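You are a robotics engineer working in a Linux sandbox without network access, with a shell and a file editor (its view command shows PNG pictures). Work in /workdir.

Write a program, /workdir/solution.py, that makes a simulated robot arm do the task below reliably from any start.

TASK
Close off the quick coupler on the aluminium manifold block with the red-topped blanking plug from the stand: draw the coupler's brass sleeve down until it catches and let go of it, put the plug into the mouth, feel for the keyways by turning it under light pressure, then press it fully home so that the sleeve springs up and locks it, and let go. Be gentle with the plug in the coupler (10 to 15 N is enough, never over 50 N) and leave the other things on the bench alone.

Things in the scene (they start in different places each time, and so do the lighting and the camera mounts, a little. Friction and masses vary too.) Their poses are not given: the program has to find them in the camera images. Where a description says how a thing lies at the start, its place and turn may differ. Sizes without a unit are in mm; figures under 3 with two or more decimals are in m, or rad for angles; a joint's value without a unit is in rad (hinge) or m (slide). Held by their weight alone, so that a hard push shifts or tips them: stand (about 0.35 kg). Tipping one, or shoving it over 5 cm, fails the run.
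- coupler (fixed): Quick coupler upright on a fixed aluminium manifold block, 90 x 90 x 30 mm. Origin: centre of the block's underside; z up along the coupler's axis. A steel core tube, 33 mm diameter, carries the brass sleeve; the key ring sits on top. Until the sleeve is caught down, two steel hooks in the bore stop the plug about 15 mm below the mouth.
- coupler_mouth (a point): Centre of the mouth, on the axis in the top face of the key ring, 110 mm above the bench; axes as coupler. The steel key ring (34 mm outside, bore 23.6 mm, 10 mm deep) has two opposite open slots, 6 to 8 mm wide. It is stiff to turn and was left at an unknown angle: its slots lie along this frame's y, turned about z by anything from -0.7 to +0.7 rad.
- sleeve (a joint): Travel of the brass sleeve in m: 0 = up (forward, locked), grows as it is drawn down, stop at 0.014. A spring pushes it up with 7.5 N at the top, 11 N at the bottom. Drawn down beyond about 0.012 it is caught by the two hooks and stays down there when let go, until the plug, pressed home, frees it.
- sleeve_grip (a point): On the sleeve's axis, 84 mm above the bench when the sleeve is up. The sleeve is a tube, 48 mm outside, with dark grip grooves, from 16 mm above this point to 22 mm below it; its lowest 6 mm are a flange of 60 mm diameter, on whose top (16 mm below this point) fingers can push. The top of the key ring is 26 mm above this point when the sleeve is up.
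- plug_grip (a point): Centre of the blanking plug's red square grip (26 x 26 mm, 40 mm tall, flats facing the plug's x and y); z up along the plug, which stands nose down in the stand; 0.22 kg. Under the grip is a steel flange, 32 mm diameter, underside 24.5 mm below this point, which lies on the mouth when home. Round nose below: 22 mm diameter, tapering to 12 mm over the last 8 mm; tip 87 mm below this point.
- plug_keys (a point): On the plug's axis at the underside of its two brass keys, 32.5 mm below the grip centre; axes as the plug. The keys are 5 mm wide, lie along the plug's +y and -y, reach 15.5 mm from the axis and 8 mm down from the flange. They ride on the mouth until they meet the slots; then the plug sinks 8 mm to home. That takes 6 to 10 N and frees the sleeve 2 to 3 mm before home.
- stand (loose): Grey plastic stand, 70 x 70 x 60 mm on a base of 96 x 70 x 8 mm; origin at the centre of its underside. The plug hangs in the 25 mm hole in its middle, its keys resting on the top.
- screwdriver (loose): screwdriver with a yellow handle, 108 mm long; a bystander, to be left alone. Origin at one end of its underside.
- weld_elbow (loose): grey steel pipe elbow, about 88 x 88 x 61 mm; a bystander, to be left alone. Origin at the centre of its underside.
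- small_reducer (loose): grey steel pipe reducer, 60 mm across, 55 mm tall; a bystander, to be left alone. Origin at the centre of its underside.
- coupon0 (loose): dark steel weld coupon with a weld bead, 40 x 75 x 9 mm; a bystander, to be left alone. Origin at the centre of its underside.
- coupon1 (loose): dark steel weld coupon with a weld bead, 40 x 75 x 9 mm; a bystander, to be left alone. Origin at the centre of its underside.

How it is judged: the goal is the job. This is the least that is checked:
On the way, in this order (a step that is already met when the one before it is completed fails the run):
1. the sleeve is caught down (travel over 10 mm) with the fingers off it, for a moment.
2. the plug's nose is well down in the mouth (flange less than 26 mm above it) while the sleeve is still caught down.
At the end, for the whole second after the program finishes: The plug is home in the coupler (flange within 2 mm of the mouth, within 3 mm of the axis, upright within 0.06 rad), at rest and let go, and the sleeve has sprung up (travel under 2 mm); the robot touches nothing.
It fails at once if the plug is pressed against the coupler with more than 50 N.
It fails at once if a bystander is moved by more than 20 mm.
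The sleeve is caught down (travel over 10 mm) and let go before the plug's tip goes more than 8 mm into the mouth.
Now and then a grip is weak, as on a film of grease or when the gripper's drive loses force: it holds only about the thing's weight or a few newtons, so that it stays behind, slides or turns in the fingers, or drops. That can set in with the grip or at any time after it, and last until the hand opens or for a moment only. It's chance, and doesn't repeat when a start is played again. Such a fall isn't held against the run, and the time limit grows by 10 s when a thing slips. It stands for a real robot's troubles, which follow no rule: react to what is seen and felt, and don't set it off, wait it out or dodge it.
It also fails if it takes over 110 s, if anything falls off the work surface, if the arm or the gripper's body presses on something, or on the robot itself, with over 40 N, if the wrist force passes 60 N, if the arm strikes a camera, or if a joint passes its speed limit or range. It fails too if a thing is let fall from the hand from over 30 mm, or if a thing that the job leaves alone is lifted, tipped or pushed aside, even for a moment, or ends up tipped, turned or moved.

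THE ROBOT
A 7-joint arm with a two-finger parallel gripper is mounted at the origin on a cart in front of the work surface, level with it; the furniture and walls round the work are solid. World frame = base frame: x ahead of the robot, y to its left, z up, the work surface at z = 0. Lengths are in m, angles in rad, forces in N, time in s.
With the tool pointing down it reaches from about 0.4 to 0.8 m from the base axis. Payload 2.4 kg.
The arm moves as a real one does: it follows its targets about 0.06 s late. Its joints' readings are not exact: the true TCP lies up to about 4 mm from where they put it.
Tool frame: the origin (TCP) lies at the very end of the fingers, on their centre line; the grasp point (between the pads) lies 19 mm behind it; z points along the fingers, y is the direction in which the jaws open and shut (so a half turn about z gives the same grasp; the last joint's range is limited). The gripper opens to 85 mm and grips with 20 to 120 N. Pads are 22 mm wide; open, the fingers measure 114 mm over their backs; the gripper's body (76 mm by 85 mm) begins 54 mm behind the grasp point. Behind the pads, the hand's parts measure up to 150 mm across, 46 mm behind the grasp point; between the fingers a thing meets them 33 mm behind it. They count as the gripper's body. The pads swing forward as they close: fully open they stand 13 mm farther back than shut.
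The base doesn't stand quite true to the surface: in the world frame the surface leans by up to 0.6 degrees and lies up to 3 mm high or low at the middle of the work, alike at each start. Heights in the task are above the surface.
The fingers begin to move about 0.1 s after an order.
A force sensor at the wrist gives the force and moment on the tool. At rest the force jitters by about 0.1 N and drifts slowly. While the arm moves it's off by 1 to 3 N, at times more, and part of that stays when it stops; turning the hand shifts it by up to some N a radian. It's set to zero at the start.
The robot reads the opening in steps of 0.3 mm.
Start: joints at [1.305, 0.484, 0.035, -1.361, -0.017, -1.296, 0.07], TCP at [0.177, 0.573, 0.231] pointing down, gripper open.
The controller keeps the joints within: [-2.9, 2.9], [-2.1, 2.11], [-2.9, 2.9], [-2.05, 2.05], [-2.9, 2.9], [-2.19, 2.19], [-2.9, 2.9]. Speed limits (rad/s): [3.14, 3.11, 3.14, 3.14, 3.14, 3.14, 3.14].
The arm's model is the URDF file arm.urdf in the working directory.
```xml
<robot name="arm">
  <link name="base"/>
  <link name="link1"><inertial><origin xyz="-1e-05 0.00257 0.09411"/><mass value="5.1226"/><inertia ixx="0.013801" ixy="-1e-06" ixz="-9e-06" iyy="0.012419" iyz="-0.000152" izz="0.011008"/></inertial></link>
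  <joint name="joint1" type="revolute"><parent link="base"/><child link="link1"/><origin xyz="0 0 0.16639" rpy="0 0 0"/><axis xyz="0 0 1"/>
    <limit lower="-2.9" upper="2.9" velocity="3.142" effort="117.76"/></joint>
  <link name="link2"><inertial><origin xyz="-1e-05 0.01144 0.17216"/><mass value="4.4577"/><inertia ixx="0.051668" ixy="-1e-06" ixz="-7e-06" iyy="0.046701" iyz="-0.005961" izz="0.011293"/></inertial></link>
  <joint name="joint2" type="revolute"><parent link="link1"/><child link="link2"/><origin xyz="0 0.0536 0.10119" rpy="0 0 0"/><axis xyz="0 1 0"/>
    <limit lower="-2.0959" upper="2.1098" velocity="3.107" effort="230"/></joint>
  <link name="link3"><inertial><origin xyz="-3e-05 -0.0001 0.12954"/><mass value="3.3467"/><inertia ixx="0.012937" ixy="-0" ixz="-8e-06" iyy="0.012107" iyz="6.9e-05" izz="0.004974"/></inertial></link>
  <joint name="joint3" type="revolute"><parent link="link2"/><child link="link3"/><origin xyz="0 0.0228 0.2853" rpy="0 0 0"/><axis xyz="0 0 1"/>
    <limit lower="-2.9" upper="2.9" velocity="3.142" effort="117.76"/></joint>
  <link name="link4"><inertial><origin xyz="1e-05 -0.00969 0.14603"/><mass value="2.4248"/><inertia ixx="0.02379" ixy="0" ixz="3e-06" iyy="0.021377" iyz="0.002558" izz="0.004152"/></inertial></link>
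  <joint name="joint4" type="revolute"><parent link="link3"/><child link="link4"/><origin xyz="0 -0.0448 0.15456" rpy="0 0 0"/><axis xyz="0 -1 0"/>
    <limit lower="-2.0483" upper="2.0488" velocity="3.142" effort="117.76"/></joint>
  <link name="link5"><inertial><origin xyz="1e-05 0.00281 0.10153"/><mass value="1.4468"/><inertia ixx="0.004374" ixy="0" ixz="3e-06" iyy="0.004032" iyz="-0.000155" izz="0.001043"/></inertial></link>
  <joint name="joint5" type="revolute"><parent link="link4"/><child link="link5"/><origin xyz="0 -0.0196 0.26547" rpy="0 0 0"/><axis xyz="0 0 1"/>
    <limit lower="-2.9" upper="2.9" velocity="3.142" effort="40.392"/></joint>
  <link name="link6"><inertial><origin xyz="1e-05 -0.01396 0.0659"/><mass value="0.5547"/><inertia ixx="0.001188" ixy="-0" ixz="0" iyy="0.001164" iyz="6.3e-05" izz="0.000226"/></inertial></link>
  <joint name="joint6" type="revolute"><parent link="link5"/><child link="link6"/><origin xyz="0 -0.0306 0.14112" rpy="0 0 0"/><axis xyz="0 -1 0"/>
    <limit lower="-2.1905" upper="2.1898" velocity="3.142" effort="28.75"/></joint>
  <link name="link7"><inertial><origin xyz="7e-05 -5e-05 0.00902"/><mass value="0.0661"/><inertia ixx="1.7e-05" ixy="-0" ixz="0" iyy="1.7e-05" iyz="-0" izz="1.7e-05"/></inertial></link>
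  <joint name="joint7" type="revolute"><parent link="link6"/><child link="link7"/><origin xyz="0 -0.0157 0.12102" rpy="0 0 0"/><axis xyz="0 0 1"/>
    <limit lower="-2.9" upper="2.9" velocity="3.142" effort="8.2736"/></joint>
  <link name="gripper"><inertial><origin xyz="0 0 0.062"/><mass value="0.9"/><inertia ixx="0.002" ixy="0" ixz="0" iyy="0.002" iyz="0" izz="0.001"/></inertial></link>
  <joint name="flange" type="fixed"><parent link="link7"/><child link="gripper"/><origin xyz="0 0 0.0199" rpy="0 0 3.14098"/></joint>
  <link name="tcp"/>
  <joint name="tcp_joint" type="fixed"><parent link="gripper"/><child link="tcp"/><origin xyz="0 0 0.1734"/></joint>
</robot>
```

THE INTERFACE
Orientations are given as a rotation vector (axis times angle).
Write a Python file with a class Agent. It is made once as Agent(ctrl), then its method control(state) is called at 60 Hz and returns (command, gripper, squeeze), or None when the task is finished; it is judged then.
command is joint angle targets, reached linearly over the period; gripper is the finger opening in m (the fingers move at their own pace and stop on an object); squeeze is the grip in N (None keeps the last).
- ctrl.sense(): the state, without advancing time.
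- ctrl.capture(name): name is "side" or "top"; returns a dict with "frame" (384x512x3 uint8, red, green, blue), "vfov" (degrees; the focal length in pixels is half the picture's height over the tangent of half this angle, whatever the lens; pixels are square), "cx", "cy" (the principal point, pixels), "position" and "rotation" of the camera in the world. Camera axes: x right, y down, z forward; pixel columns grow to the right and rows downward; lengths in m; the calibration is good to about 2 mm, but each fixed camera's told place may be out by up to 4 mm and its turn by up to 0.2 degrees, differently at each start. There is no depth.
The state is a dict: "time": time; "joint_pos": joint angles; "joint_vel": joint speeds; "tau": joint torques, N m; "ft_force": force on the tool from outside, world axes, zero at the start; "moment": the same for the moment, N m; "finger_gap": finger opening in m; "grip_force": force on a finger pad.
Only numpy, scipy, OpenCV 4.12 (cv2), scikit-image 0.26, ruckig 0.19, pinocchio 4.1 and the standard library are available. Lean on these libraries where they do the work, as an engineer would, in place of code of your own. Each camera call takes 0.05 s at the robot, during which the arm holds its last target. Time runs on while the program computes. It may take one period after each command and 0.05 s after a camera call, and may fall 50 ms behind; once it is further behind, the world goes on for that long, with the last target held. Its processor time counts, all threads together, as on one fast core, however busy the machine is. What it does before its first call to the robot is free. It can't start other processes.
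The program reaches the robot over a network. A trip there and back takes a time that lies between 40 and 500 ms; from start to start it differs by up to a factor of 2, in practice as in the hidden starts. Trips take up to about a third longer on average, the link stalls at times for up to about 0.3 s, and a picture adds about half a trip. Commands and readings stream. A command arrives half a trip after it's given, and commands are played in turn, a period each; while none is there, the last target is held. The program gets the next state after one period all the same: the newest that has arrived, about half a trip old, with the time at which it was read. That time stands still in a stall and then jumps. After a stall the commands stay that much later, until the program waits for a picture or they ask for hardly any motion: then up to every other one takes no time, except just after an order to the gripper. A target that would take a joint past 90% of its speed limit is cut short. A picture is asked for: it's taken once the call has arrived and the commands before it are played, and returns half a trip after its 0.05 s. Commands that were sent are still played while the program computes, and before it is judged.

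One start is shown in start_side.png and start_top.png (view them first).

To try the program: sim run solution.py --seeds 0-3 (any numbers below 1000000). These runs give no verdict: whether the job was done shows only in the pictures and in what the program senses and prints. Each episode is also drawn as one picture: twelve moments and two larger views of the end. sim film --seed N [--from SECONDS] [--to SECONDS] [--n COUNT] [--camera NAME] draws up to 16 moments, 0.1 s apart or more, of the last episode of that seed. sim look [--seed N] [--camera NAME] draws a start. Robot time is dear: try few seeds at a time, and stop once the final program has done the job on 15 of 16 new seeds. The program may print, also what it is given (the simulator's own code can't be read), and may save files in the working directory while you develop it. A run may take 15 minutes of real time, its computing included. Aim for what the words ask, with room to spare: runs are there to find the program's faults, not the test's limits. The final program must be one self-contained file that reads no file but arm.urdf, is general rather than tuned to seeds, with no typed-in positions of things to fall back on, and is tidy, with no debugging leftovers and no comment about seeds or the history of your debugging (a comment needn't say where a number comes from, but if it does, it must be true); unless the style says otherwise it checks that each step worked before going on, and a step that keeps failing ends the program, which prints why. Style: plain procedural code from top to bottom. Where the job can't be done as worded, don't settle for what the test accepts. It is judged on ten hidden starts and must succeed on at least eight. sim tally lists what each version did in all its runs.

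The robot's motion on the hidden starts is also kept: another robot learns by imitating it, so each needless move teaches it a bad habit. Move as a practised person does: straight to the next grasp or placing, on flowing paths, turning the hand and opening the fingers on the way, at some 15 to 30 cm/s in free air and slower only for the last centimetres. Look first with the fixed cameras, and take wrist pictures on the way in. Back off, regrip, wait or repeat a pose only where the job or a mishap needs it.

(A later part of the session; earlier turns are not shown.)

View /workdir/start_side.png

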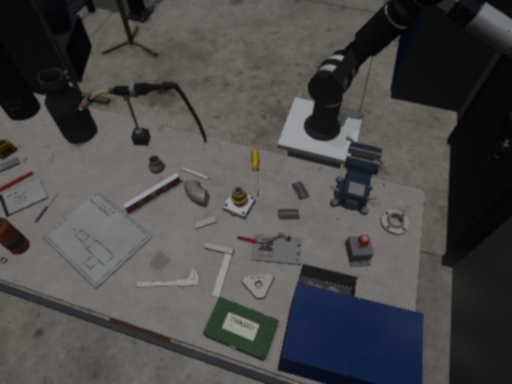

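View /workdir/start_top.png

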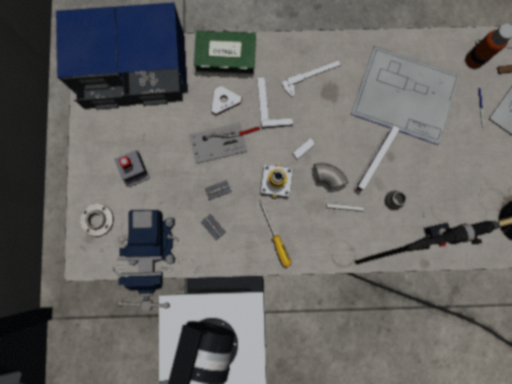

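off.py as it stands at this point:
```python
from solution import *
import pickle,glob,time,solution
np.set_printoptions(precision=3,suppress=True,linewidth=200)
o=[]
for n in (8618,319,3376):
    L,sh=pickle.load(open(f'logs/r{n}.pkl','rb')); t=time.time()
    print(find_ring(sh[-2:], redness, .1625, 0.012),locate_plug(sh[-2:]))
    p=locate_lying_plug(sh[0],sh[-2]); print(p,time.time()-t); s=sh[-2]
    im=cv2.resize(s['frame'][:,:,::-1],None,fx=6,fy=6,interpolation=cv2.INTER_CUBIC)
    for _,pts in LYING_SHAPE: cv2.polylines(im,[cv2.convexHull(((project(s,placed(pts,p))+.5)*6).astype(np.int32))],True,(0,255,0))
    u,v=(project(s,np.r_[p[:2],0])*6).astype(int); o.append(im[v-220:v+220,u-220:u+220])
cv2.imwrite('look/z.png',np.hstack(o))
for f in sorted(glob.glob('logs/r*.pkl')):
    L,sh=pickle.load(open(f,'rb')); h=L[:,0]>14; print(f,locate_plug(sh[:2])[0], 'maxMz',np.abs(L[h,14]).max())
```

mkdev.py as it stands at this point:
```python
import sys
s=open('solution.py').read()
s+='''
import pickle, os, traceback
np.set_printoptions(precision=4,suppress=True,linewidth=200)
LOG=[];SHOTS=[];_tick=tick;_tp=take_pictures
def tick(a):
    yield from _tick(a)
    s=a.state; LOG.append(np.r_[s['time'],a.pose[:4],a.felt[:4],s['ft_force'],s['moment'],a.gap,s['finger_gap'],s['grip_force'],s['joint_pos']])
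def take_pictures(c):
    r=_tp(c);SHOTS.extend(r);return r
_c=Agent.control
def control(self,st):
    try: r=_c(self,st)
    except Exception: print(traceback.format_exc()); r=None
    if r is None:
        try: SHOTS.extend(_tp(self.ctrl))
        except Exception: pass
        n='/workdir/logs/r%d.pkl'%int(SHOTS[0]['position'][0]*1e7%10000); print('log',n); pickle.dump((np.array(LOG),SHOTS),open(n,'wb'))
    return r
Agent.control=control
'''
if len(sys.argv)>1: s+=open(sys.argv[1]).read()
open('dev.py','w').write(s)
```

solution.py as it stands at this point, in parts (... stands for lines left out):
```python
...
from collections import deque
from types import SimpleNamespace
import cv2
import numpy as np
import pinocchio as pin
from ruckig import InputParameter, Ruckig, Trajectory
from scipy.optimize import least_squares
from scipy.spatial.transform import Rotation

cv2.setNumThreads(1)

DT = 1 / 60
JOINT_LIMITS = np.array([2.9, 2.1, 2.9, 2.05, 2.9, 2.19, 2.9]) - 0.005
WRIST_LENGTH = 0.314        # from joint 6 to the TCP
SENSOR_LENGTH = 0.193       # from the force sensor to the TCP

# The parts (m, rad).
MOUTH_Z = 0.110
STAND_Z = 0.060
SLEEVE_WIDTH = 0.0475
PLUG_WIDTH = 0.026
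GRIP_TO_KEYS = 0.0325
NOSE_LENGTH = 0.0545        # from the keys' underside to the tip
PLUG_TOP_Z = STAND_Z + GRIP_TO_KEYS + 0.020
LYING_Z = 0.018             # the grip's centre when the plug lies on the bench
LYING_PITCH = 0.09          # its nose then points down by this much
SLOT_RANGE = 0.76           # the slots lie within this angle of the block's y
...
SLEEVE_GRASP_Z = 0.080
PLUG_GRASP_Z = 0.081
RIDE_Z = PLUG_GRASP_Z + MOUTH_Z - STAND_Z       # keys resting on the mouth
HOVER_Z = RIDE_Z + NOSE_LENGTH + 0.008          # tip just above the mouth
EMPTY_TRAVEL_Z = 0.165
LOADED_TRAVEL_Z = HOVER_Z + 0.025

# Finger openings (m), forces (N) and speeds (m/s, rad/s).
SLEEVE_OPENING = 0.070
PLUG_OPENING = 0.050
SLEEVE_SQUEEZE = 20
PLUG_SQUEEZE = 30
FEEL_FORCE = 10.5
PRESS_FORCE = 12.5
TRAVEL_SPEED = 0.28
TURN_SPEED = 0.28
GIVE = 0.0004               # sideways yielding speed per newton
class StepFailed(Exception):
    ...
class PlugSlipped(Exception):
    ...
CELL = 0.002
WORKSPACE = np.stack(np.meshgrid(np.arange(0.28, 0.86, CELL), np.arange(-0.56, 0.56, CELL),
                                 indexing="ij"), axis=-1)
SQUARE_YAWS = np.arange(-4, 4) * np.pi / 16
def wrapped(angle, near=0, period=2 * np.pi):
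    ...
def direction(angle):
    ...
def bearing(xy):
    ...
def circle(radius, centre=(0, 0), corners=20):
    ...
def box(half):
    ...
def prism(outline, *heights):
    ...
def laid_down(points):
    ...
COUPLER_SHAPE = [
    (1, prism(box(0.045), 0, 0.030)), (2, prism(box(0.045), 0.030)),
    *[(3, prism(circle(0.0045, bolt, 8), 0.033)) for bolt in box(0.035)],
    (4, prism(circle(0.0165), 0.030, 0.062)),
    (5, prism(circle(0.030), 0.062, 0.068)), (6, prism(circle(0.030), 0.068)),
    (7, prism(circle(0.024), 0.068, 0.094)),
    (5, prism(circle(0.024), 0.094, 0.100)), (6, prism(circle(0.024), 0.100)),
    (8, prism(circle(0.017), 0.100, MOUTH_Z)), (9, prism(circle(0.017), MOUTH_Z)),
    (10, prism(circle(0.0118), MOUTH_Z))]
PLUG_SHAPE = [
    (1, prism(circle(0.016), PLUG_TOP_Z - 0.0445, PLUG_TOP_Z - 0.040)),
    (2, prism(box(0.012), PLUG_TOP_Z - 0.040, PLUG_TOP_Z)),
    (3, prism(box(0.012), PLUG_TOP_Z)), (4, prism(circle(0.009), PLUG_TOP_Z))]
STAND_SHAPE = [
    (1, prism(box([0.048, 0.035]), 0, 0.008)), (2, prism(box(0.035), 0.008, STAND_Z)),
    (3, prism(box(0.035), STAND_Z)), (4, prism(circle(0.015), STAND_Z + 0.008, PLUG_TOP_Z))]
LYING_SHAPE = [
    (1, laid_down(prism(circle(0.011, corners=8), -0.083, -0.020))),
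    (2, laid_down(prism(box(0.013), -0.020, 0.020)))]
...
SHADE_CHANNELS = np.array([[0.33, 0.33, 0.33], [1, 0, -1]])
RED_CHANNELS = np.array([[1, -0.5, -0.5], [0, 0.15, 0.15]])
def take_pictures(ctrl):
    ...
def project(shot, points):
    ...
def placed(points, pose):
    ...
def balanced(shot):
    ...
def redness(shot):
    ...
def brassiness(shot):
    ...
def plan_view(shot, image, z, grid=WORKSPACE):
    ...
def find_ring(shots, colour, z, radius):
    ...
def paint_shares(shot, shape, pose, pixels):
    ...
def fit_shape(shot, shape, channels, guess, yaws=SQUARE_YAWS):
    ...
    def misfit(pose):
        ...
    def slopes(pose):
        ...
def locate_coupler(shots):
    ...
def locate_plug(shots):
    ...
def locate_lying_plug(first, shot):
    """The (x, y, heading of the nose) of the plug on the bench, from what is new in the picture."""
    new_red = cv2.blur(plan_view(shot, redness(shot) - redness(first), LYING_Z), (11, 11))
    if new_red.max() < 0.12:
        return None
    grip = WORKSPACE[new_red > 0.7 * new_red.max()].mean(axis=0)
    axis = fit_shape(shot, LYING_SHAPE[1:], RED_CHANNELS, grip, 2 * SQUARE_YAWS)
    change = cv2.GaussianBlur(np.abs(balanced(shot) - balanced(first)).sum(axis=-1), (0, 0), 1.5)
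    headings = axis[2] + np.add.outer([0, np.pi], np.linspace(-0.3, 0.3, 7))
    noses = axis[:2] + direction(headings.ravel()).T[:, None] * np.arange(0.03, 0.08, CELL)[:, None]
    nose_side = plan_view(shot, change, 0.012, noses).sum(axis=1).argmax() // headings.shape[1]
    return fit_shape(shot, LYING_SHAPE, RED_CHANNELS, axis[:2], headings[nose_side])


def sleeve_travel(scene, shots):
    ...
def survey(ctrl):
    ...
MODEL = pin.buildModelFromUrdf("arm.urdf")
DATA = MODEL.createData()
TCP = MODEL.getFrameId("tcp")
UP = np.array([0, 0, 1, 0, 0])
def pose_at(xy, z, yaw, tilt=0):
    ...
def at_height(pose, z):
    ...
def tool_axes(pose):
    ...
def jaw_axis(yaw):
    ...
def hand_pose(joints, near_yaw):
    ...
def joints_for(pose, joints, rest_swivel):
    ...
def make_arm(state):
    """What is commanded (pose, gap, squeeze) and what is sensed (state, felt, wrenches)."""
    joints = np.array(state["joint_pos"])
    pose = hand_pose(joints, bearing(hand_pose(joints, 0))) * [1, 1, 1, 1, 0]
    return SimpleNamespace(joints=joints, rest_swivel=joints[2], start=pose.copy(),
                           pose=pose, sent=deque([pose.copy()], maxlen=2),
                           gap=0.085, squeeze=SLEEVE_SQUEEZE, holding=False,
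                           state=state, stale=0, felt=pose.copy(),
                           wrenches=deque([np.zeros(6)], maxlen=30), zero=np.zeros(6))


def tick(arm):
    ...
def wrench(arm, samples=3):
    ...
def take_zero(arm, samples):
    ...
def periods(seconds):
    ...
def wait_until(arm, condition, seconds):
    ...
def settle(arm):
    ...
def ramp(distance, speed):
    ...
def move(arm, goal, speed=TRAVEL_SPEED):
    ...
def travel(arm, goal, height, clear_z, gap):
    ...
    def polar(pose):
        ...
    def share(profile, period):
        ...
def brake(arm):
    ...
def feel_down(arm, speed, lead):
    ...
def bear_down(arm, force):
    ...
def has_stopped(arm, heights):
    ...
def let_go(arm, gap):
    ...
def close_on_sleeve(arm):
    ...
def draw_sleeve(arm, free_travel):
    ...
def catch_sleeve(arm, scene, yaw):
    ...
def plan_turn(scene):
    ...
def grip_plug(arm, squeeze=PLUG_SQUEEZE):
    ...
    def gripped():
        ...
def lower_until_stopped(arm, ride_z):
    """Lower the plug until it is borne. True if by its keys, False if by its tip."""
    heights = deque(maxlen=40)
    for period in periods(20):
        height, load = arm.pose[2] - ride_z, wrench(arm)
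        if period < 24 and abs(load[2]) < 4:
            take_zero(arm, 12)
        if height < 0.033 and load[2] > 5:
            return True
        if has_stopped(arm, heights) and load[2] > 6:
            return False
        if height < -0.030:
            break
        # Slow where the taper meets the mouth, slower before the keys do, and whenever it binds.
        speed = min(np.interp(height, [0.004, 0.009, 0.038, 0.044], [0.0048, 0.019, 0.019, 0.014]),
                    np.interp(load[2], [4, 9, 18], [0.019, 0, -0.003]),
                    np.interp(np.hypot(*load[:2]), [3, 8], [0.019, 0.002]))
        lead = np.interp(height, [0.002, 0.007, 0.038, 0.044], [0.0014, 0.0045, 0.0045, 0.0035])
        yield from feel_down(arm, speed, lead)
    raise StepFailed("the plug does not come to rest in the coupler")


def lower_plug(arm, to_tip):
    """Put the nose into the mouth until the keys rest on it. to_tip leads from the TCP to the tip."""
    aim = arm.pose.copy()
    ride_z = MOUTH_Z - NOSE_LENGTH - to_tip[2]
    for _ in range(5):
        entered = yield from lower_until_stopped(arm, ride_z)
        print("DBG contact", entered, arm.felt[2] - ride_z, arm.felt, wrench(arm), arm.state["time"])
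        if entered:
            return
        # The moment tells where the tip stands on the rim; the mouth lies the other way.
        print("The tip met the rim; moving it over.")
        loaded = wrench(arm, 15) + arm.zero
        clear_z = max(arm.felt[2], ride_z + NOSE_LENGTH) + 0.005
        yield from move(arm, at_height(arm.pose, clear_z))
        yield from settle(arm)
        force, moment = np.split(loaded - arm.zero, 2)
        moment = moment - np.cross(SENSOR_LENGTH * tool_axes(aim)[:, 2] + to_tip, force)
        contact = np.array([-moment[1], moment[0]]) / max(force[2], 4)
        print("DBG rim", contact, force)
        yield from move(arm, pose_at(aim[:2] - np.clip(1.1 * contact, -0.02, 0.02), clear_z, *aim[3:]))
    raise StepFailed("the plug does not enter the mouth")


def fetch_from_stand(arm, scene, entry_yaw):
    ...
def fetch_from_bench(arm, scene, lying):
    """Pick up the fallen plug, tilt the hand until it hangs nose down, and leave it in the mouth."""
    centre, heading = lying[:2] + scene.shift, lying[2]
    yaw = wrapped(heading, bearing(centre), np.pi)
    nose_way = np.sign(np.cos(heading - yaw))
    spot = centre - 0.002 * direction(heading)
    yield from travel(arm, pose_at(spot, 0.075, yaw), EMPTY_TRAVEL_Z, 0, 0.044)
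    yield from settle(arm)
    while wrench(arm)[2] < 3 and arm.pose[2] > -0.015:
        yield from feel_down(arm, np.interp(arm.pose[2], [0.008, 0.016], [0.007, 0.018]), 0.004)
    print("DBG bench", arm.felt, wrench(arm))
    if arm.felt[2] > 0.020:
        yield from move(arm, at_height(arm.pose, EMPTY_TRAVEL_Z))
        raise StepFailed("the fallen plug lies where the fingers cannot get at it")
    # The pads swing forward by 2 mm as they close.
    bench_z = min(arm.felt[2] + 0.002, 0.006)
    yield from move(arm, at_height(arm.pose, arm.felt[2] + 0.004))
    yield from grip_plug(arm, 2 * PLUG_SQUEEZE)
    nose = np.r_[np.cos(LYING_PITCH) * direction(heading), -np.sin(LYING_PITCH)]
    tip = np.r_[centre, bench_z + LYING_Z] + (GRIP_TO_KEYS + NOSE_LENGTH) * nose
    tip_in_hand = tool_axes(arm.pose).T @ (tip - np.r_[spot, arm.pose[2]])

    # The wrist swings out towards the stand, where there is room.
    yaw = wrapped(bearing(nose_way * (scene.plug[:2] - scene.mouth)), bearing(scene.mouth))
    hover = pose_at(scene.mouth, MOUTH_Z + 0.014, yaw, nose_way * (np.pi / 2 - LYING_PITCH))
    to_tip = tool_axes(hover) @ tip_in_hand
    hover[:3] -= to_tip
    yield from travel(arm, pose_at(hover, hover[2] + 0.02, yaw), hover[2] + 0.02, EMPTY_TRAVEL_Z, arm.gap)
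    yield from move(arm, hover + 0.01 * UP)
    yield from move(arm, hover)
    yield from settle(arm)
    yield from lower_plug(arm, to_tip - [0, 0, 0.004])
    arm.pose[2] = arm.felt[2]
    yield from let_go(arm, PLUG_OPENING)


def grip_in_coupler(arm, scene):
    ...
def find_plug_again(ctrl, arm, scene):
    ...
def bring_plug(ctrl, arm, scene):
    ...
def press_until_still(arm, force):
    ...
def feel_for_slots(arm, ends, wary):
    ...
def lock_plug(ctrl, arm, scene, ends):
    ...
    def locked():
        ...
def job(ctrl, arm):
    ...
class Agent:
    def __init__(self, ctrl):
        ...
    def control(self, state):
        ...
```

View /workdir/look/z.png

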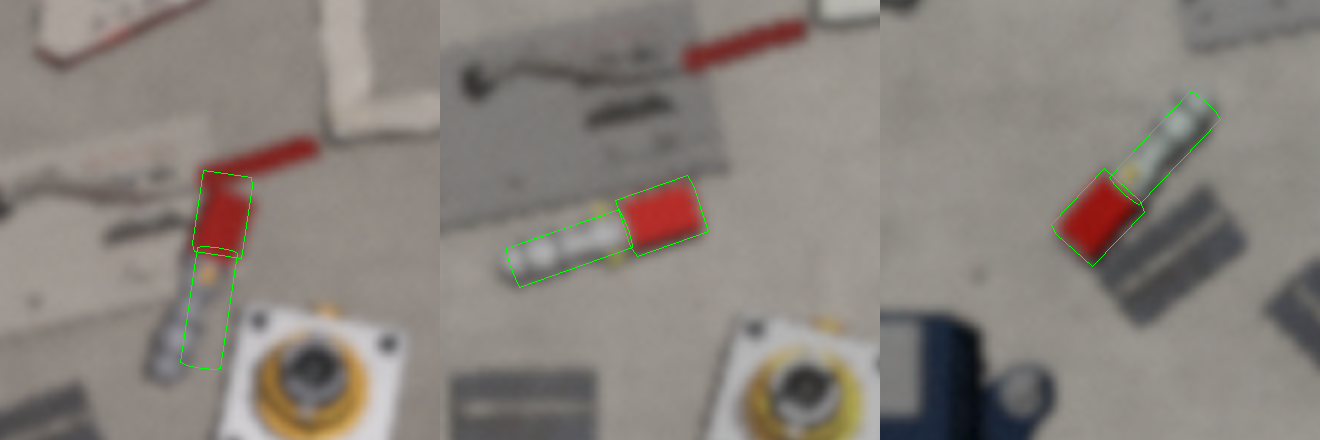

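```bash
cd /workdir; python3 - <<'E'
s=open('solution.py').read()
s=s.replace('''    axis = fit_shape(shot, LYING_SHAPE[1:], RED_CHANNELS, grip, 2 * SQUARE_YAWS)
    change = cv2.GaussianBlur(np.abs(balanced(shot) - balanced(first)).sum(axis=-1), (0, 0), 1.5)
''','''    change = cv2.GaussianBlur(np.abs(balanced(shot) - balanced(first)).sum(axis=-1), (0, 0), 1.5)
    old_red = cv2.dilate((redness(first) > 0.1).astype(np.uint8), np.ones((3, 3)))
    shot = {**shot, "frame": cv2.inpaint(shot["frame"], old_red, 3, cv2.INPAINT_TELEA)}
    axis = fit_shape(shot, LYING_SHAPE[1:], RED_CHANNELS, grip, 2 * SQUARE_YAWS)
''')
open('solution.py','w').write(s)
E
python3 off.py | grep -v -e score -e stand | head -6
cat > kin.py <<'E'
import solution as S, numpy as np, collections
from types import SimpleNamespace as N
rng=np.random.default_rng(0); q0=np.array([1.305, 0.484, 0.035, -1.361, -0.017, -1.296, 0.07])
def nothing(*a,**k):
    return; yield
def lower(a,t): yield from S.move(a,a.pose-.07*S.UP)
S.grip_plug=S.let_go=S.settle=nothing; S.lower_plug=lower; S.print=lambda *a:0
def run(g,arm):
    vm=0; last=arm.joints.copy()
    try:
        c=next(g)
        while 1:
            vm=max(vm,np.abs(c[0]-last).max()*60); last=c[0]
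            c=g.send(dict(time=rng.random(),joint_pos=c[0],ft_force=[0,0,5.*(arm.pose[2]<.002)],moment=[0,0,0],finger_gap=.026,grip_force=9))
    except StopIteration: return vm
res=collections.defaultdict(list)
for i in range(150):
    while 1:
        A=np.array([rng.uniform(.45,.64),rng.uniform(.1,.3)]);B=np.array([rng.uniform(.37,.53),rng.uniform(-.27,-.03)])
        if np.hypot(*B)>.405 and np.linalg.norm(A-B)>.18:break
    if i%2:A,B=B,A
    sc=N(mouth=A,plug=np.r_[B,rng.uniform(-.9,.9)],shift=np.zeros(2),block_yaw=rng.uniform(-.4,.4))
    def nominal(arm):
        yield from S.travel(arm,S.pose_at(A,.055,.5),.165,0,.07); yield from S.fetch_from_stand(arm,sc,S.plan_turn(sc)[0])
    t=rng.uniform(.25,.75); ly=np.r_[A*t+B*(1-t)+rng.normal(0,.04,2),rng.uniform(-3.14,3.14)]
    def bench(arm):
        yield from S.fetch_from_bench(arm,sc,ly); yield from S.grip_in_coupler(arm,sc)
    for f in (nominal,bench):
        arm=S.make_arm(dict(joint_pos=q0,time=0))
        try: res[f.__name__].append(run(f(arm),arm))
        except S.StepFailed as e: print(f.__name__,A.round(2),B.round(2),ly.round(2),e,arm.joints.round(2))
for k,v in res.items():print(k,len(v),np.percentile(v,[50,90,100]))
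E
python3 kin.py
```

```text
None [array([ 0.622, -0.116, -0.362]), array([ 0.638, -0.114, -0.499])]
[ 0.622 -0.109  2.786] 0.18649840354919434
[array([ 0.618, -0.114]), array([ 0.642, -0.09 ])] [array([ 0.555, -0.083,  0.061]), array([ 0.581, -0.078,  0.267])]
[ 0.56  -0.083  1.885] 0.1586771011352539
None [array([ 0.644, -0.125, -0.25 ]), array([ 0.65, -0.13, -0.73])]
[ 0.461  0.082 -0.722] 0.1627519130706787
bench [ 0.44 -0.26] [0.49 0.18] [ 0.47 -0.11  2.85] the hand pose [ 0.442 -0.277  0.224 -1.675 -1.164] is out of reach [ 0.05  0.48 -0.03 -2.04 -1.21 -1.29  2.5 ]
bench [ 0.45 -0.07] [0.5 0.3] [0.37 0.   3.04] the hand pose [ 0.368  0.004  0.062 -0.105  0.   ] is out of reach [ 0.71  0.52 -0.73 -2.04  0.5  -0.76 -0.23]
bench [ 0.41 -0.26] [0.5 0.3] [ 0.48  0.03 -2.34] the hand pose [ 0.41  -0.28   0.225 -1.723 -0.977] is out of reach [ 0.08  0.37 -0.13 -2.04 -1.03 -1.17  2.34]
bench [ 0.43 -0.25] [0.5  0.18] [ 0.48 -0.13 -1.23] the hand pose [ 0.431 -0.263  0.223  1.426  1.199] is out of reach [ 0.08  0.5  -0.02 -2.04 -1.18 -1.36 -0.6 ]
bench [ 0.38 -0.22] [0.48 0.2 ] [ 0.44 -0.05  1.89] the hand pose [ 0.377 -0.235  0.225 -1.797 -0.907] is out of reach [ 0.26  0.34 -0.25 -2.04 -0.85 -1.2   2.32]
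bench [ 0.38 -0.17] [0.5  0.19] [0.39 0.05 2.64] the hand pose [ 0.374 -0.184  0.153 -1.894 -1.481] is out of reach [ 0.25  0.84  0.01 -2.   -0.99 -1.65  2.89]
bench [ 0.44 -0.22] [0.48 0.12] [ 0.44 -0.1   1.85] the hand pose [ 0.442 -0.232  0.222 -1.678 -1.37 ] is out of reach [ 0.16  0.61 -0.   -2.04 -1.24 -1.5   2.67]
bench [ 0.47 -0.25] [0.48 0.26] [ 0.47 -0.05  1.44] the hand pose [ 0.465 -0.271  0.224  1.546  1.152] is out of reach [ 0.06  0.48 -0.03 -2.04 -1.26 -1.25 -0.66]
bench [ 0.47 -0.26] [0.48 0.14] [ 0.44 -0.02  2.55] the hand pose [ 0.473 -0.276  0.223 -1.585 -1.234] is out of reach [ 0.05  0.53 -0.01 -2.04 -1.33 -1.3   2.55]
nominal 150 [0.78659145 1.11327156 1.52953055]
bench 141 [1.40840115 1.82415677 1.96969819]
```

```bash
cd /workdir; python3 - <<'E'
s=open('solution.py').read()
s=s.replace('''    yaw = wrapped(heading, bearing(centre), np.pi)
    nose_way = np.sign(np.cos(heading - yaw))
''','''    # The tool's x points along the nose if the last joint's range allows, else against it.
    nose_way = 1 if np.cos(heading - bearing(centre)) > -0.8 else -1
    yaw = wrapped(bearing(nose_way * direction(heading)), bearing(centre))
''')
s=s.replace('''    # The wrist swings out towards the stand, where there is room.
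    yaw = wrapped(bearing(nose_way * (scene.plug[:2] - scene.mouth)), bearing(scene.mouth))
''','''    # The wrist swings out on the stand's side, where there is room, to an easy distance from the base.
    reach = np.linalg.norm(scene.mouth)
    swing = np.arccos((EASY_REACH ** 2 - reach ** 2 - WRIST_LENGTH ** 2) / (2 * reach * WRIST_LENGTH))
    swing *= np.sign(bearing(scene.plug) - bearing(scene.mouth))
    yaw = bearing(scene.mouth) + bearing(nose_way * direction(swing))
''')
s=s.replace("SENSOR_LENGTH = 0.193","EASY_REACH = 0.54           # a distance of the wrist from the base axis that suits the elbow\nSENSOR_LENGTH = 0.193")
open('solution.py','w').write(s)
E
python3 kin.py; python3 mkdev.py drop.py; sim run dev.py --seeds 15,16,11 | grep -v -e score
```

```text
bench [ 0.39 -0.12] [0.51 0.11] [ 0.35 -0.06 -2.92] the hand pose [ 0.354 -0.063  0.085  0.226  0.   ] is out of reach [ 0.6   0.47 -0.8  -2.04  0.46 -0.81 -0.71]
bench [ 0.43 -0.15] [0.49 0.28] [ 0.33 -0.02 -1.73] the hand pose [ 0.333 -0.021  0.135 -1.724  0.   ] is out of reach [ 0.93  0.38 -1.   -2.04  0.4  -0.93  1.44]
nominal 150 [0.8362479  1.22556802 1.66852395]
bench 148 [1.47394744 1.93021532 1.98781492]
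seed 15: ran (54.61 s, 0.29 s of it while the program computed)
  peaks (forces smoothed over 0.04 s; joint_speed as a share of its limit): {'wrist_N': 28.84, 'joint_speed': 0.33}
  printed:
    DBG stand yaw -0.11018486981582987
    DBG [ 0.4526 -0.1553 -0.2767  0.4542 -0.1542 -0.2854] [ 0.4798  0.1872 -0.0439  0.4812  0.1875 -0.0457]
    DBG sleeve offset -0.0014561330384282654 5.675
    DBG sleeve bottom [ 0.4536 -0.1559  0.0662  0.3514 -0.0016] [-3.5378  2.0761 16.1051  0.352   0.6324 -0.0634] 7.125
    DBG mouth [ 0.4535 -0.1558]
    DBG lost [ 0.4971  0.0015  0.2194  0.2376 -0.0001] 12.7083
    DBG stand yaw -0.355340424188824
    DBG lying [ 0.5326 -0.0895  2.2275]
    The plug slipped; taking it up again from the bench.
    DBG bench [ 0.5348 -0.0914 -0.0044  2.2277 -0.    ] [-1.1581  0.7761  5.0649  0.0909  0.1255 -0.0048]
    DBG contact False 0.048701066990417874 [ 0.4499 -0.1712  0.1958  1.3608  1.4882] [ 0.2916  0.9023 15.8645 -2.5178  0.4972  0.0283] 36.45
    The tip met the rim; moving it over.
    DBG rim [0.0046 0.0112] [-0.0922  0.6832 16.3159]
    DBG contact True 0.027117664716732298 [ 0.4482 -0.1805  0.1742  1.3645  1.4822] [ 3.1239  4.7604  5.0708 -0.5929 -0.0268  0.3271] 41.3167
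    DBG ride -1.7803516271258646e-05 46.45
    DBG drop [ 0.4533 -0.1549  0.1297  0.4855 -0.0024] [ 0.7698 -1.2802 -0.6679 -0.2204 -0.2384 -0.019 ] 49.8667
    DBG home 0.006606081608254238 [ 0.4531 -0.1554  0.1231  0.4721 -0.0005] [ 3.2312  2.0986 11.5005  0.417  -0.809  -0.0738] 51.1167
    DBG travel seen 0.0
    Done: the plug is home and the sleeve is up.
    log /workdir/logs/r319.pkl
seed 16: ran (48.98 s, 0.3 s of it while the program computed)
  peaks (forces smoothed over 0.04 s; joint_speed as a share of its limit): {'wrist_N': 24.27, 'joint_speed': 0.38}
  printed:
    DBG stand yaw 0.3099099888961556
    DBG [ 0.6274  0.2248 -0.0845  0.6364  0.2251 -0.389 ] [ 0.4819 -0.1147 -0.049   0.4869 -0.1146  0.0144]
    DBG sleeve offset 0.0067408443894368675 4.5
    DBG sleeve bottom [ 0.6276  0.2304  0.0683  0.4965 -0.0046] [-2.0712 -3.4666 14.9886 -0.5367  0.4069  0.1418] 6.2
    DBG mouth [0.6273 0.2302]
    DBG lost [ 0.5666  0.008   0.2205  0.2499 -0.0033] 11.9333
    DBG stand yaw -0.41615003566285735
    DBG lying [ 0.4711  0.0686 -0.7914]
    The plug slipped; taking it up again from the bench.
    DBG bench [ 0.4694  0.0756  0.0028 -0.7912  0.    ] [-0.9506 -0.0026  4.5457 -0.0705  0.1821 -0.0042]
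    DBG contact True 0.026099823650366782 [ 0.6329  0.2476  0.1732 -1.8681  1.4813] [-2.5274 -1.2379  5.1434  0.8672 -0.0682  0.3975] 36.1
    DBG ride -0.00013128868156639384 41.8167
    DBG drop [ 0.6279  0.23    0.1296 -1.451   0.0008] [ 2.9615 -0.2498 -0.9983 -0.0461 -0.6757  0.035 ] 43.5333
    DBG home 0.00661137004639642 [ 0.6283  0.2298  0.123  -1.4212 -0.0003] [-1.128  -0.3972 11.1538 -0.115   0.2981  0.0199] 45.1667
    DBG travel seen 0.0
    Done: the plug is home and the sleeve is up.
    log /workdir/logs/r3376.pkl
seed 11: ran (27.23 s, 0.28 s of it while the program computed)
  peaks (forces smoothed over 0.04 s; joint_speed as a share of its limit): {'wrist_N': 29.85, 'joint_speed': 0.23}
  printed:
    DBG stand yaw -0.23760493096437915
    DBG [ 0.4552 -0.2038 -0.275   0.4681 -0.2045 -0.2773] [ 0.5756  0.2998 -0.0567  0.5848  0.3014 -0.1426]
    DBG sleeve offset 0.0030540514514855715 5.8417
    DBG sleeve bottom [ 0.4584 -0.2014  0.0668  0.3498 -0.0022] [-2.6837  1.7929 17.1735  0.5514  0.5101  0.053 ] 7.3583
    DBG mouth [ 0.4584 -0.2014]
    DBG lost [ 0.5897  0.0823  0.2206  0.1513 -0.0022] 13.725
    DBG stand yaw -0.7816961805711279
    DBG lying [ 0.6206 -0.0163  1.9442]
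    The plug slipped; taking it up again from the bench.
    DBG bench [ 0.6246 -0.0156  0.0492  1.9446 -0.    ] [-1.2394  0.2297  6.0046  0.045   0.1871 -0.0109]
    Giving up: the fallen plug lies where the fingers cannot get at it.
    log /workdir/logs/r6208.pkl
seed 11 drawn, picture: /workdir/pics/film_22_11.png
seed 15 drawn, picture: /workdir/pics/film_22_15.png
seed 16 drawn, picture: /workdir/pics/film_22_16.png
3 run
```

View /workdir/pics/film_22_11.png

View /workdir/pics/film_22_15.png

```bash
cd /workdir; python3 -c "
from solution import *
import pickle
L,sh=pickle.load(open(f'logs/r6208.pkl','rb'));o=[]
for s in sh[2:4]:
  u,v=project(s,np.array([.62,-.016,.02])).astype(int); o.append(cv2.resize(cv2.convertScaleAbs(s['frame'][v-30:v+30,u-45:u+35,::-1],alpha=1.5),None,fx=9,fy=9,interpolation=cv2.INTER_CUBIC))
cv2.imwrite('look/z.png',np.hstack(o))"
```

View /workdir/look/z.png

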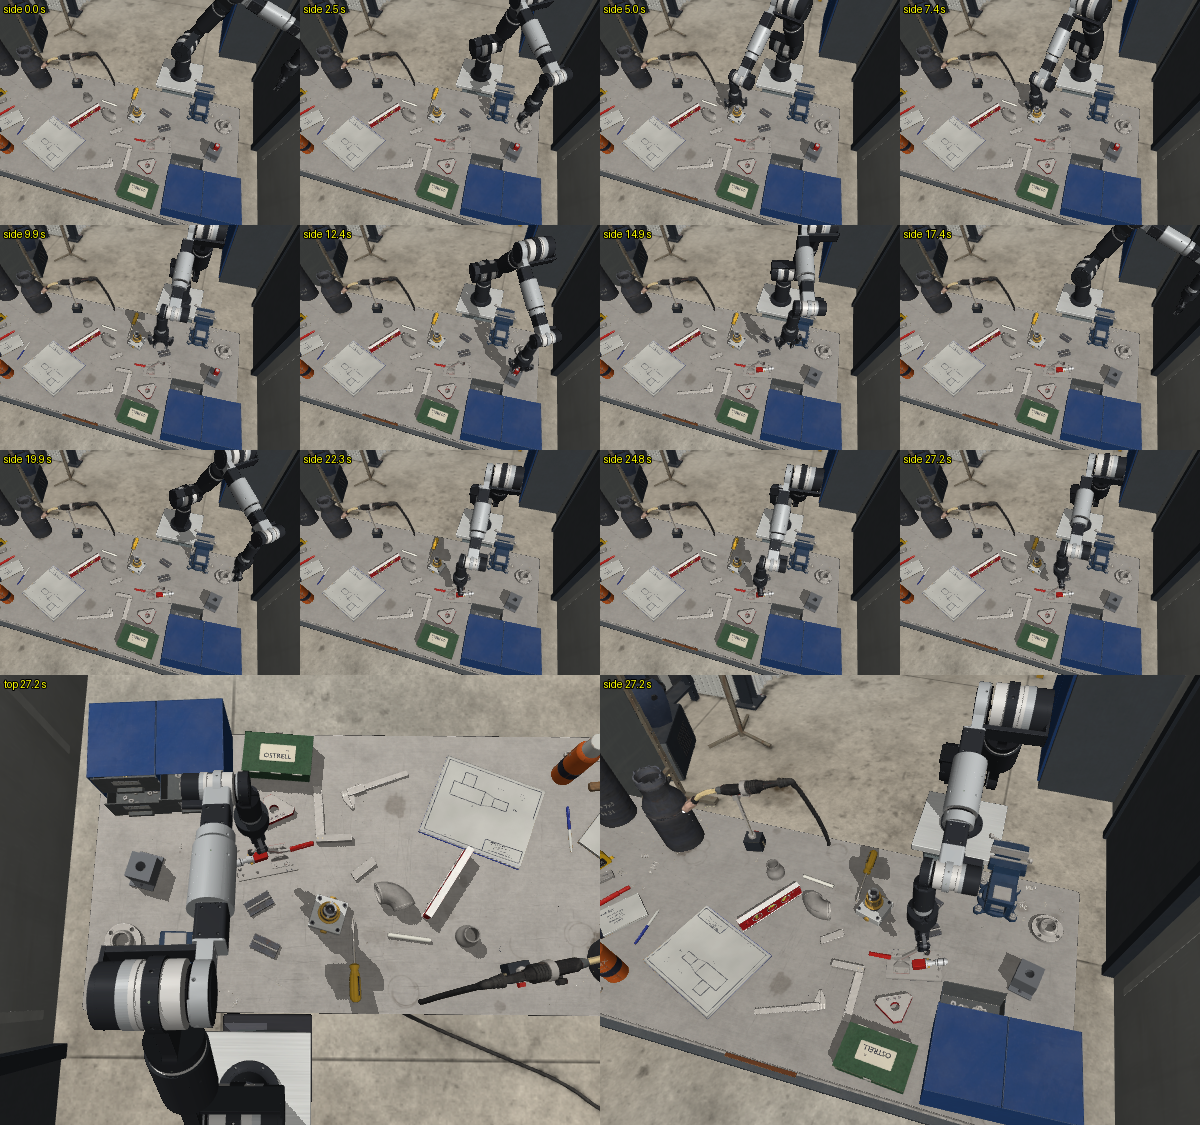

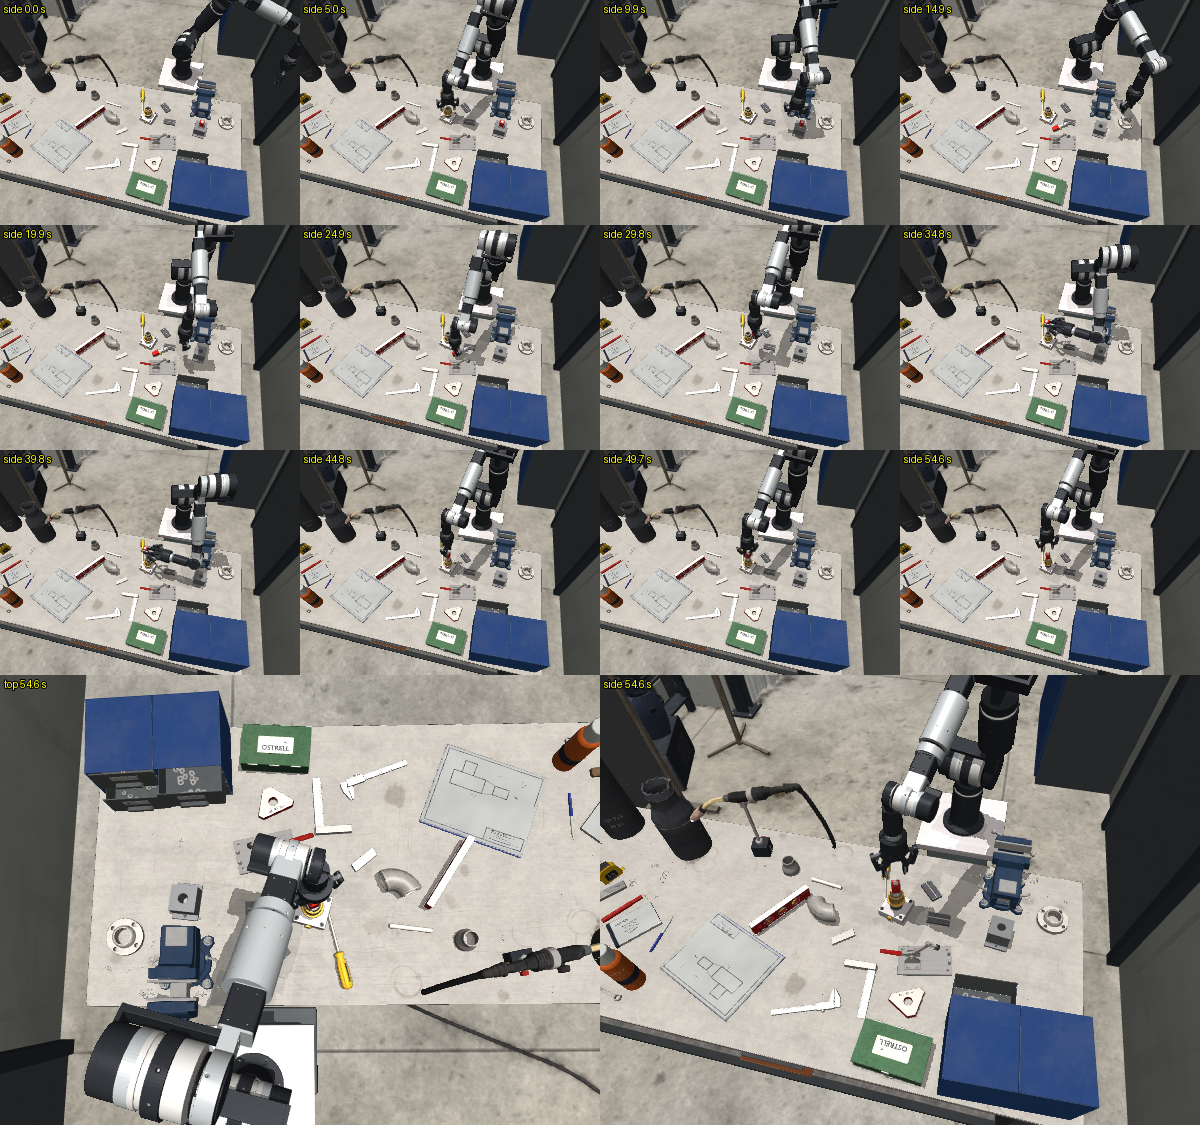

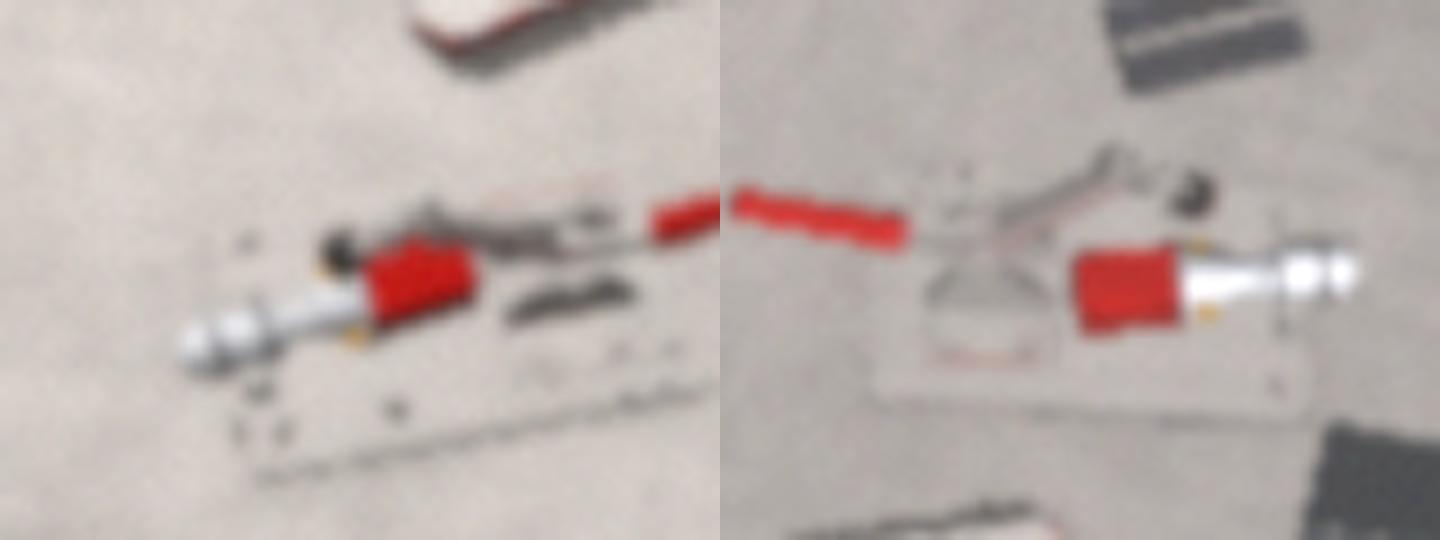

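```bash
cd /workdir; python3 - <<'E'
s=open('solution.py').read()
s=s.replace('''        if height < 0.033 and load[2] > 5:
            return True
        if has_stopped(arm, heights) and load[2] > 6:
            return False
''','''        if height < 0.008 and load[2] > 5:
            return True
        if has_stopped(arm, heights) and load[2] > 6:
            return height < 0.033
''')
s=s.replace('''    yield from settle(arm)
    yield from lower_plug(arm, to_tip - [0, 0, 0.004])''','''    arm.squeeze = SLEEVE_SQUEEZE        # lightly, so that the bore can swing the plug upright
    yield from settle(arm)
    yield from lower_plug(arm, to_tip - [0, 0, 0.004])''').replace("SLEEVE_SQUEEZE","LIGHT_SQUEEZE")
open('solution.py','w').write(s)
E
python3 mkdev.py; sim run dev.py --seeds 20-27 | grep -v -e score -e drawn -e printed -e 'stand yaw' -e 'DBG mouth' -e 'sleeve offset'
```

```text
seed 20: ran (26.38 s, 0.15 s of it while the program computed)
  peaks (forces smoothed over 0.04 s; joint_speed as a share of its limit): {'wrist_N': 25.09, 'joint_speed': 0.22}
    DBG [0.5533 0.1785 0.0234 0.5636 0.1789 0.0142] [ 0.4316 -0.0564  0.1442  0.438  -0.0565  0.169 ]
    DBG sleeve bottom [ 0.5525  0.1845  0.0687  0.626  -0.0029] [-2.7531 -3.651  15.6993 -0.5585  0.5412  0.1194] 5.625
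    DBG contact True -0.0006598208782149229 [ 0.5526  0.1846  0.1303  0.7834 -0.0003] [-0.8584 -0.1258  5.128  -0.0714  0.135  -0.0071] 16.45
    DBG ride -0.0007526879916998352 16.6167
    DBG drop [ 0.5522  0.1856  0.129  -0.5188 -0.0018] [ 4.9736  0.675   1.5096  0.1455 -1.1006 -0.0032] 21.5667
    DBG home 0.006657706557586046 [ 0.5527  0.1859  0.1223 -0.5271  0.0008] [ 0.3857 -2.2957 11.5937 -0.52   -0.055  -0.0278] 22.8167
    DBG travel seen 0.001
    Done: the plug is home and the sleeve is up.
    log /workdir/logs/r4292.pkl
seed 21: ran (28.84 s, 0.17 s of it while the program computed)
  peaks (forces smoothed over 0.04 s; joint_speed as a share of its limit): {'wrist_N': 29.58, 'joint_speed': 0.22}
    DBG [ 0.4529 -0.2158 -0.2482  0.4482 -0.2183 -0.2619] [0.5725 0.2069 0.1204 0.5657 0.2017 0.1799]
    DBG sleeve bottom [ 0.4508 -0.2175  0.0661  0.4138 -0.0023] [-2.2726  1.1149 15.0459  0.3325  0.4985  0.0055] 7.525
    DBG contact True 0.002377861711570367 [ 0.4534 -0.2159  0.1334  0.5119 -0.0001] [-0.3896  0.3106  5.0806  0.1365  0.1346  0.0018] 19.375
    DBG ride 0.0022449296150163223 19.5417
    DBG drop [ 0.4529 -0.2188  0.132  -0.6096 -0.0016] [ 1.7151 -2.4604  1.1662 -0.4258 -0.3927 -0.0012] 23.775
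    DBG home 0.006666753835015526 [ 0.4531 -0.2193  0.1254 -0.6394 -0.0004] [-1.2474  0.2989 11.2791  0.1709  0.2222  0.0075] 25.225
    DBG travel seen 0.0
    Done: the plug is home and the sleeve is up.
    log /workdir/logs/r330.pkl
seed 22: ran (25.69 s, 0.17 s of it while the program computed)
  peaks (forces smoothed over 0.04 s; joint_speed as a share of its limit): {'wrist_N': 24.7, 'joint_speed': 0.17}
    DBG [0.5528 0.1954 0.0855 0.5532 0.1969 0.0919] [ 0.4939 -0.1036  0.367   0.4914 -0.1028  0.3597]
    DBG sleeve bottom [ 0.5498  0.1989  0.0674  0.7286 -0.0035] [-2.349  -3.9    16.0575 -0.5846  0.4925  0.1379] 5.9333
    DBG contact True -0.001637802847346298 [ 0.5496  0.1991  0.1294  0.8458 -0.0002] [-1.9819 -0.7458  5.5712 -0.1759  0.4168  0.0026] 17.1333
    DBG ride -0.001751115914273238 17.3
    DBG drop [ 0.548   0.2003  0.128  -0.0793 -0.0019] [ 2.6689  0.4996  1.6617  0.064  -0.6575 -0.029 ] 20.9333
    DBG home 0.006623395638067686 [ 0.5484  0.2006  0.1214 -0.0861  0.0004] [ 0.6989 -0.4704 11.5322 -0.1843 -0.1902 -0.0366] 22.1833
    DBG travel seen 0.0
    Done: the plug is home and the sleeve is up.
    log /workdir/logs/r6984.pkl
seed 23: ran (28.88 s, 0.18 s of it while the program computed)
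  peaks (forces smoothed over 0.04 s; joint_speed as a share of its limit): {'wrist_N': 32.26, 'joint_speed': 0.15}
    DBG [ 0.5044 -0.1806 -0.2198  0.5058 -0.1795 -0.1991] [ 0.5765  0.2677 -0.4156  0.5746  0.2695 -0.4142]
    DBG sleeve bottom [ 0.506  -0.1784  0.0667 -0.7494 -0.0024] [-3.5339  0.4257 14.2678  0.149   0.666   0.1878] 7.825
    DBG contact True 0.0023098216527555337 [ 0.507  -0.1805  0.1333 -0.9796 -0.0005] [-0.8896  0.091   5.4008  0.1276  0.1782 -0.0043] 20.5417
    DBG ride 0.002184585706543174 20.7083
    DBG drop [ 0.5078 -0.1779  0.1319 -0.3329 -0.0026] [ 5.5387 -0.1118  2.9138  0.0468 -0.9959  0.0178] 23.375
    DBG home 0.00663380343689246 [ 0.5083 -0.1777  0.1253 -0.301   0.0016] [-0.8414  0.7266 11.9746  0.2054  0.3048 -0.001 ] 24.725
    DBG travel seen 0.0
    Done: the plug is home and the sleeve is up.
    log /workdir/logs/r6064.pkl
seed 24: ran (28.86 s, 0.15 s of it while the program computed)
  peaks (forces smoothed over 0.04 s; joint_speed as a share of its limit): {'wrist_N': 22.6, 'joint_speed': 0.29}
    DBG [ 0.632   0.2098  0.0077  0.6439  0.1986 -0.2364] [ 0.3812 -0.1592  0.1004  0.3878 -0.1705  0.1176]
    DBG sleeve bottom [ 0.6355  0.2065  0.0663  0.6018 -0.004 ] [-2.1211 -2.745  15.0612 -0.3495  0.436   0.0268] 6.5083
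    DBG contact True 0.0014259275021843154 [ 0.6359  0.2065  0.1324  0.7676 -0.0006] [-0.7562  0.7071  5.5796 -0.008   0.115  -0.0005] 18.4083
    DBG ride 0.001340692030967594 18.575
    DBG drop [ 0.6354  0.208   0.1309 -0.5812 -0.0021] [ 4.6849 -1.5138  1.5815 -0.4708 -0.8802 -0.0599] 23.8417
    DBG home 0.006510890886075843 [ 0.6361  0.2081  0.1244 -0.6095  0.0004] [-0.0717 -1.5566 11.5657 -0.4846  0.1996 -0.0364] 25.2083
    DBG travel seen 0.001
    Done: the plug is home and the sleeve is up.
    log /workdir/logs/r6101.pkl
seed 25: ran (28.01 s, 0.2 s of it while the program computed)
  peaks (forces smoothed over 0.04 s; joint_speed as a share of its limit): {'wrist_N': 32.01, 'joint_speed': 0.27}
    DBG [ 0.4806 -0.2799 -0.0817  0.4852 -0.2738 -0.0743] [ 0.5571  0.1663  0.0034  0.5616  0.1738 -0.0116]
    DBG sleeve bottom [ 0.483  -0.2779  0.0662  0.5109 -0.0012] [-3.8766  1.8241 16.4136  0.3307  0.7167 -0.0567] 8.25
    DBG contact True 0.0030469259183149855 [ 0.4836 -0.2778  0.134   0.6781 -0.    ] [-0.6196  0.5765  5.178   0.0767  0.1478 -0.0015] 20.7
    DBG ride 0.0029498727246576595 20.8667
    DBG drop [ 0.4833 -0.2772  0.1327  0.3405 -0.0004] [ 1.4361 -0.1774  1.1297 -0.0627 -0.3879 -0.0039] 22.3833
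    DBG home 0.006656627816062216 [ 0.4836 -0.2771  0.1261  0.3279 -0.0005] [-1.6764  0.847  11.3313  0.1052  0.2947 -0.0086] 23.8667
    DBG travel seen 0.0
    Done: the plug is home and the sleeve is up.
    log /workdir/logs/r4629.pkl
seed 26: ran (33.8 s, 0.19 s of it while the program computed)
  peaks (forces smoothed over 0.04 s; joint_speed as a share of its limit): {'wrist_N': 29.65, 'joint_speed': 0.29}
    DBG [ 0.4853 -0.1935  0.1323  0.4947 -0.1952  0.1284] [0.4901 0.2093 0.2475 0.4976 0.2059 0.218 ]
    DBG sleeve bottom [ 0.4884 -0.1941  0.0661  0.7313 -0.0013] [-2.3455  0.743  16.5083  0.3787  0.6172 -0.0158] 7.55
    DBG contact True 0.004004174766237378 [ 0.4885 -0.1941  0.135   0.8923 -0.0002] [-0.2989  2.1797  5.1066  0.3792  0.0669 -0.0038] 18.4833
    DBG travel seen 0.011
    DBG ride -0.0055595547487855 24.35
    DBG drop [ 0.4887 -0.1939  0.1242  0.2863 -0.0013] [ 0.5873 -0.0616  7.5409  0.0655 -0.0633  0.0192] 27.9667
    DBG home 0.00976651168525175 [ 0.4889 -0.1936  0.1144  0.2247 -0.    ] [-0.7647  1.0323 12.8769  0.1057  0.1544 -0.0839] 30.0333
    DBG travel seen 0.001
    Done: the plug is home and the sleeve is up.
    log /workdir/logs/r8170.pkl
seed 27: ran (24.13 s, 0.17 s of it while the program computed)
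  peaks (forces smoothed over 0.04 s; joint_speed as a share of its limit): {'wrist_N': 29.93, 'joint_speed': 0.18}
    DBG [ 0.4661  0.1906 -0.1027  0.4688  0.1979 -0.1059] [ 0.5021 -0.2012  0.2167  0.4982 -0.1949  0.2481]
    DBG sleeve bottom [ 0.4649  0.195   0.0668  0.5475 -0.0027] [-2.4998 -1.8347 14.4271 -0.2253  0.5552  0.116 ] 5.85
    DBG contact True -0.0027046737302771906 [ 0.4652  0.1956  0.1283  0.6572 -0.0005] [-0.8714 -0.604   5.3744 -0.1133  0.2155 -0.0005] 18.1
    DBG ride -0.0029005887163918442 18.2667
    DBG drop [ 0.4649  0.1957  0.1269  0.5043 -0.0011] [ 0.6115  0.5558  1.6596  0.0491 -0.1799  0.0003] 19.0333
    DBG home 0.006497286727278423 [ 0.4648  0.1958  0.1204  0.4716 -0.0003] [-0.3349 -1.0831 11.6702 -0.3172  0.0482 -0.0015] 20.4
    DBG travel seen 0.001
    Done: the plug is home and the sleeve is up.
    log /workdir/logs/r5393.pkl
8 run
```

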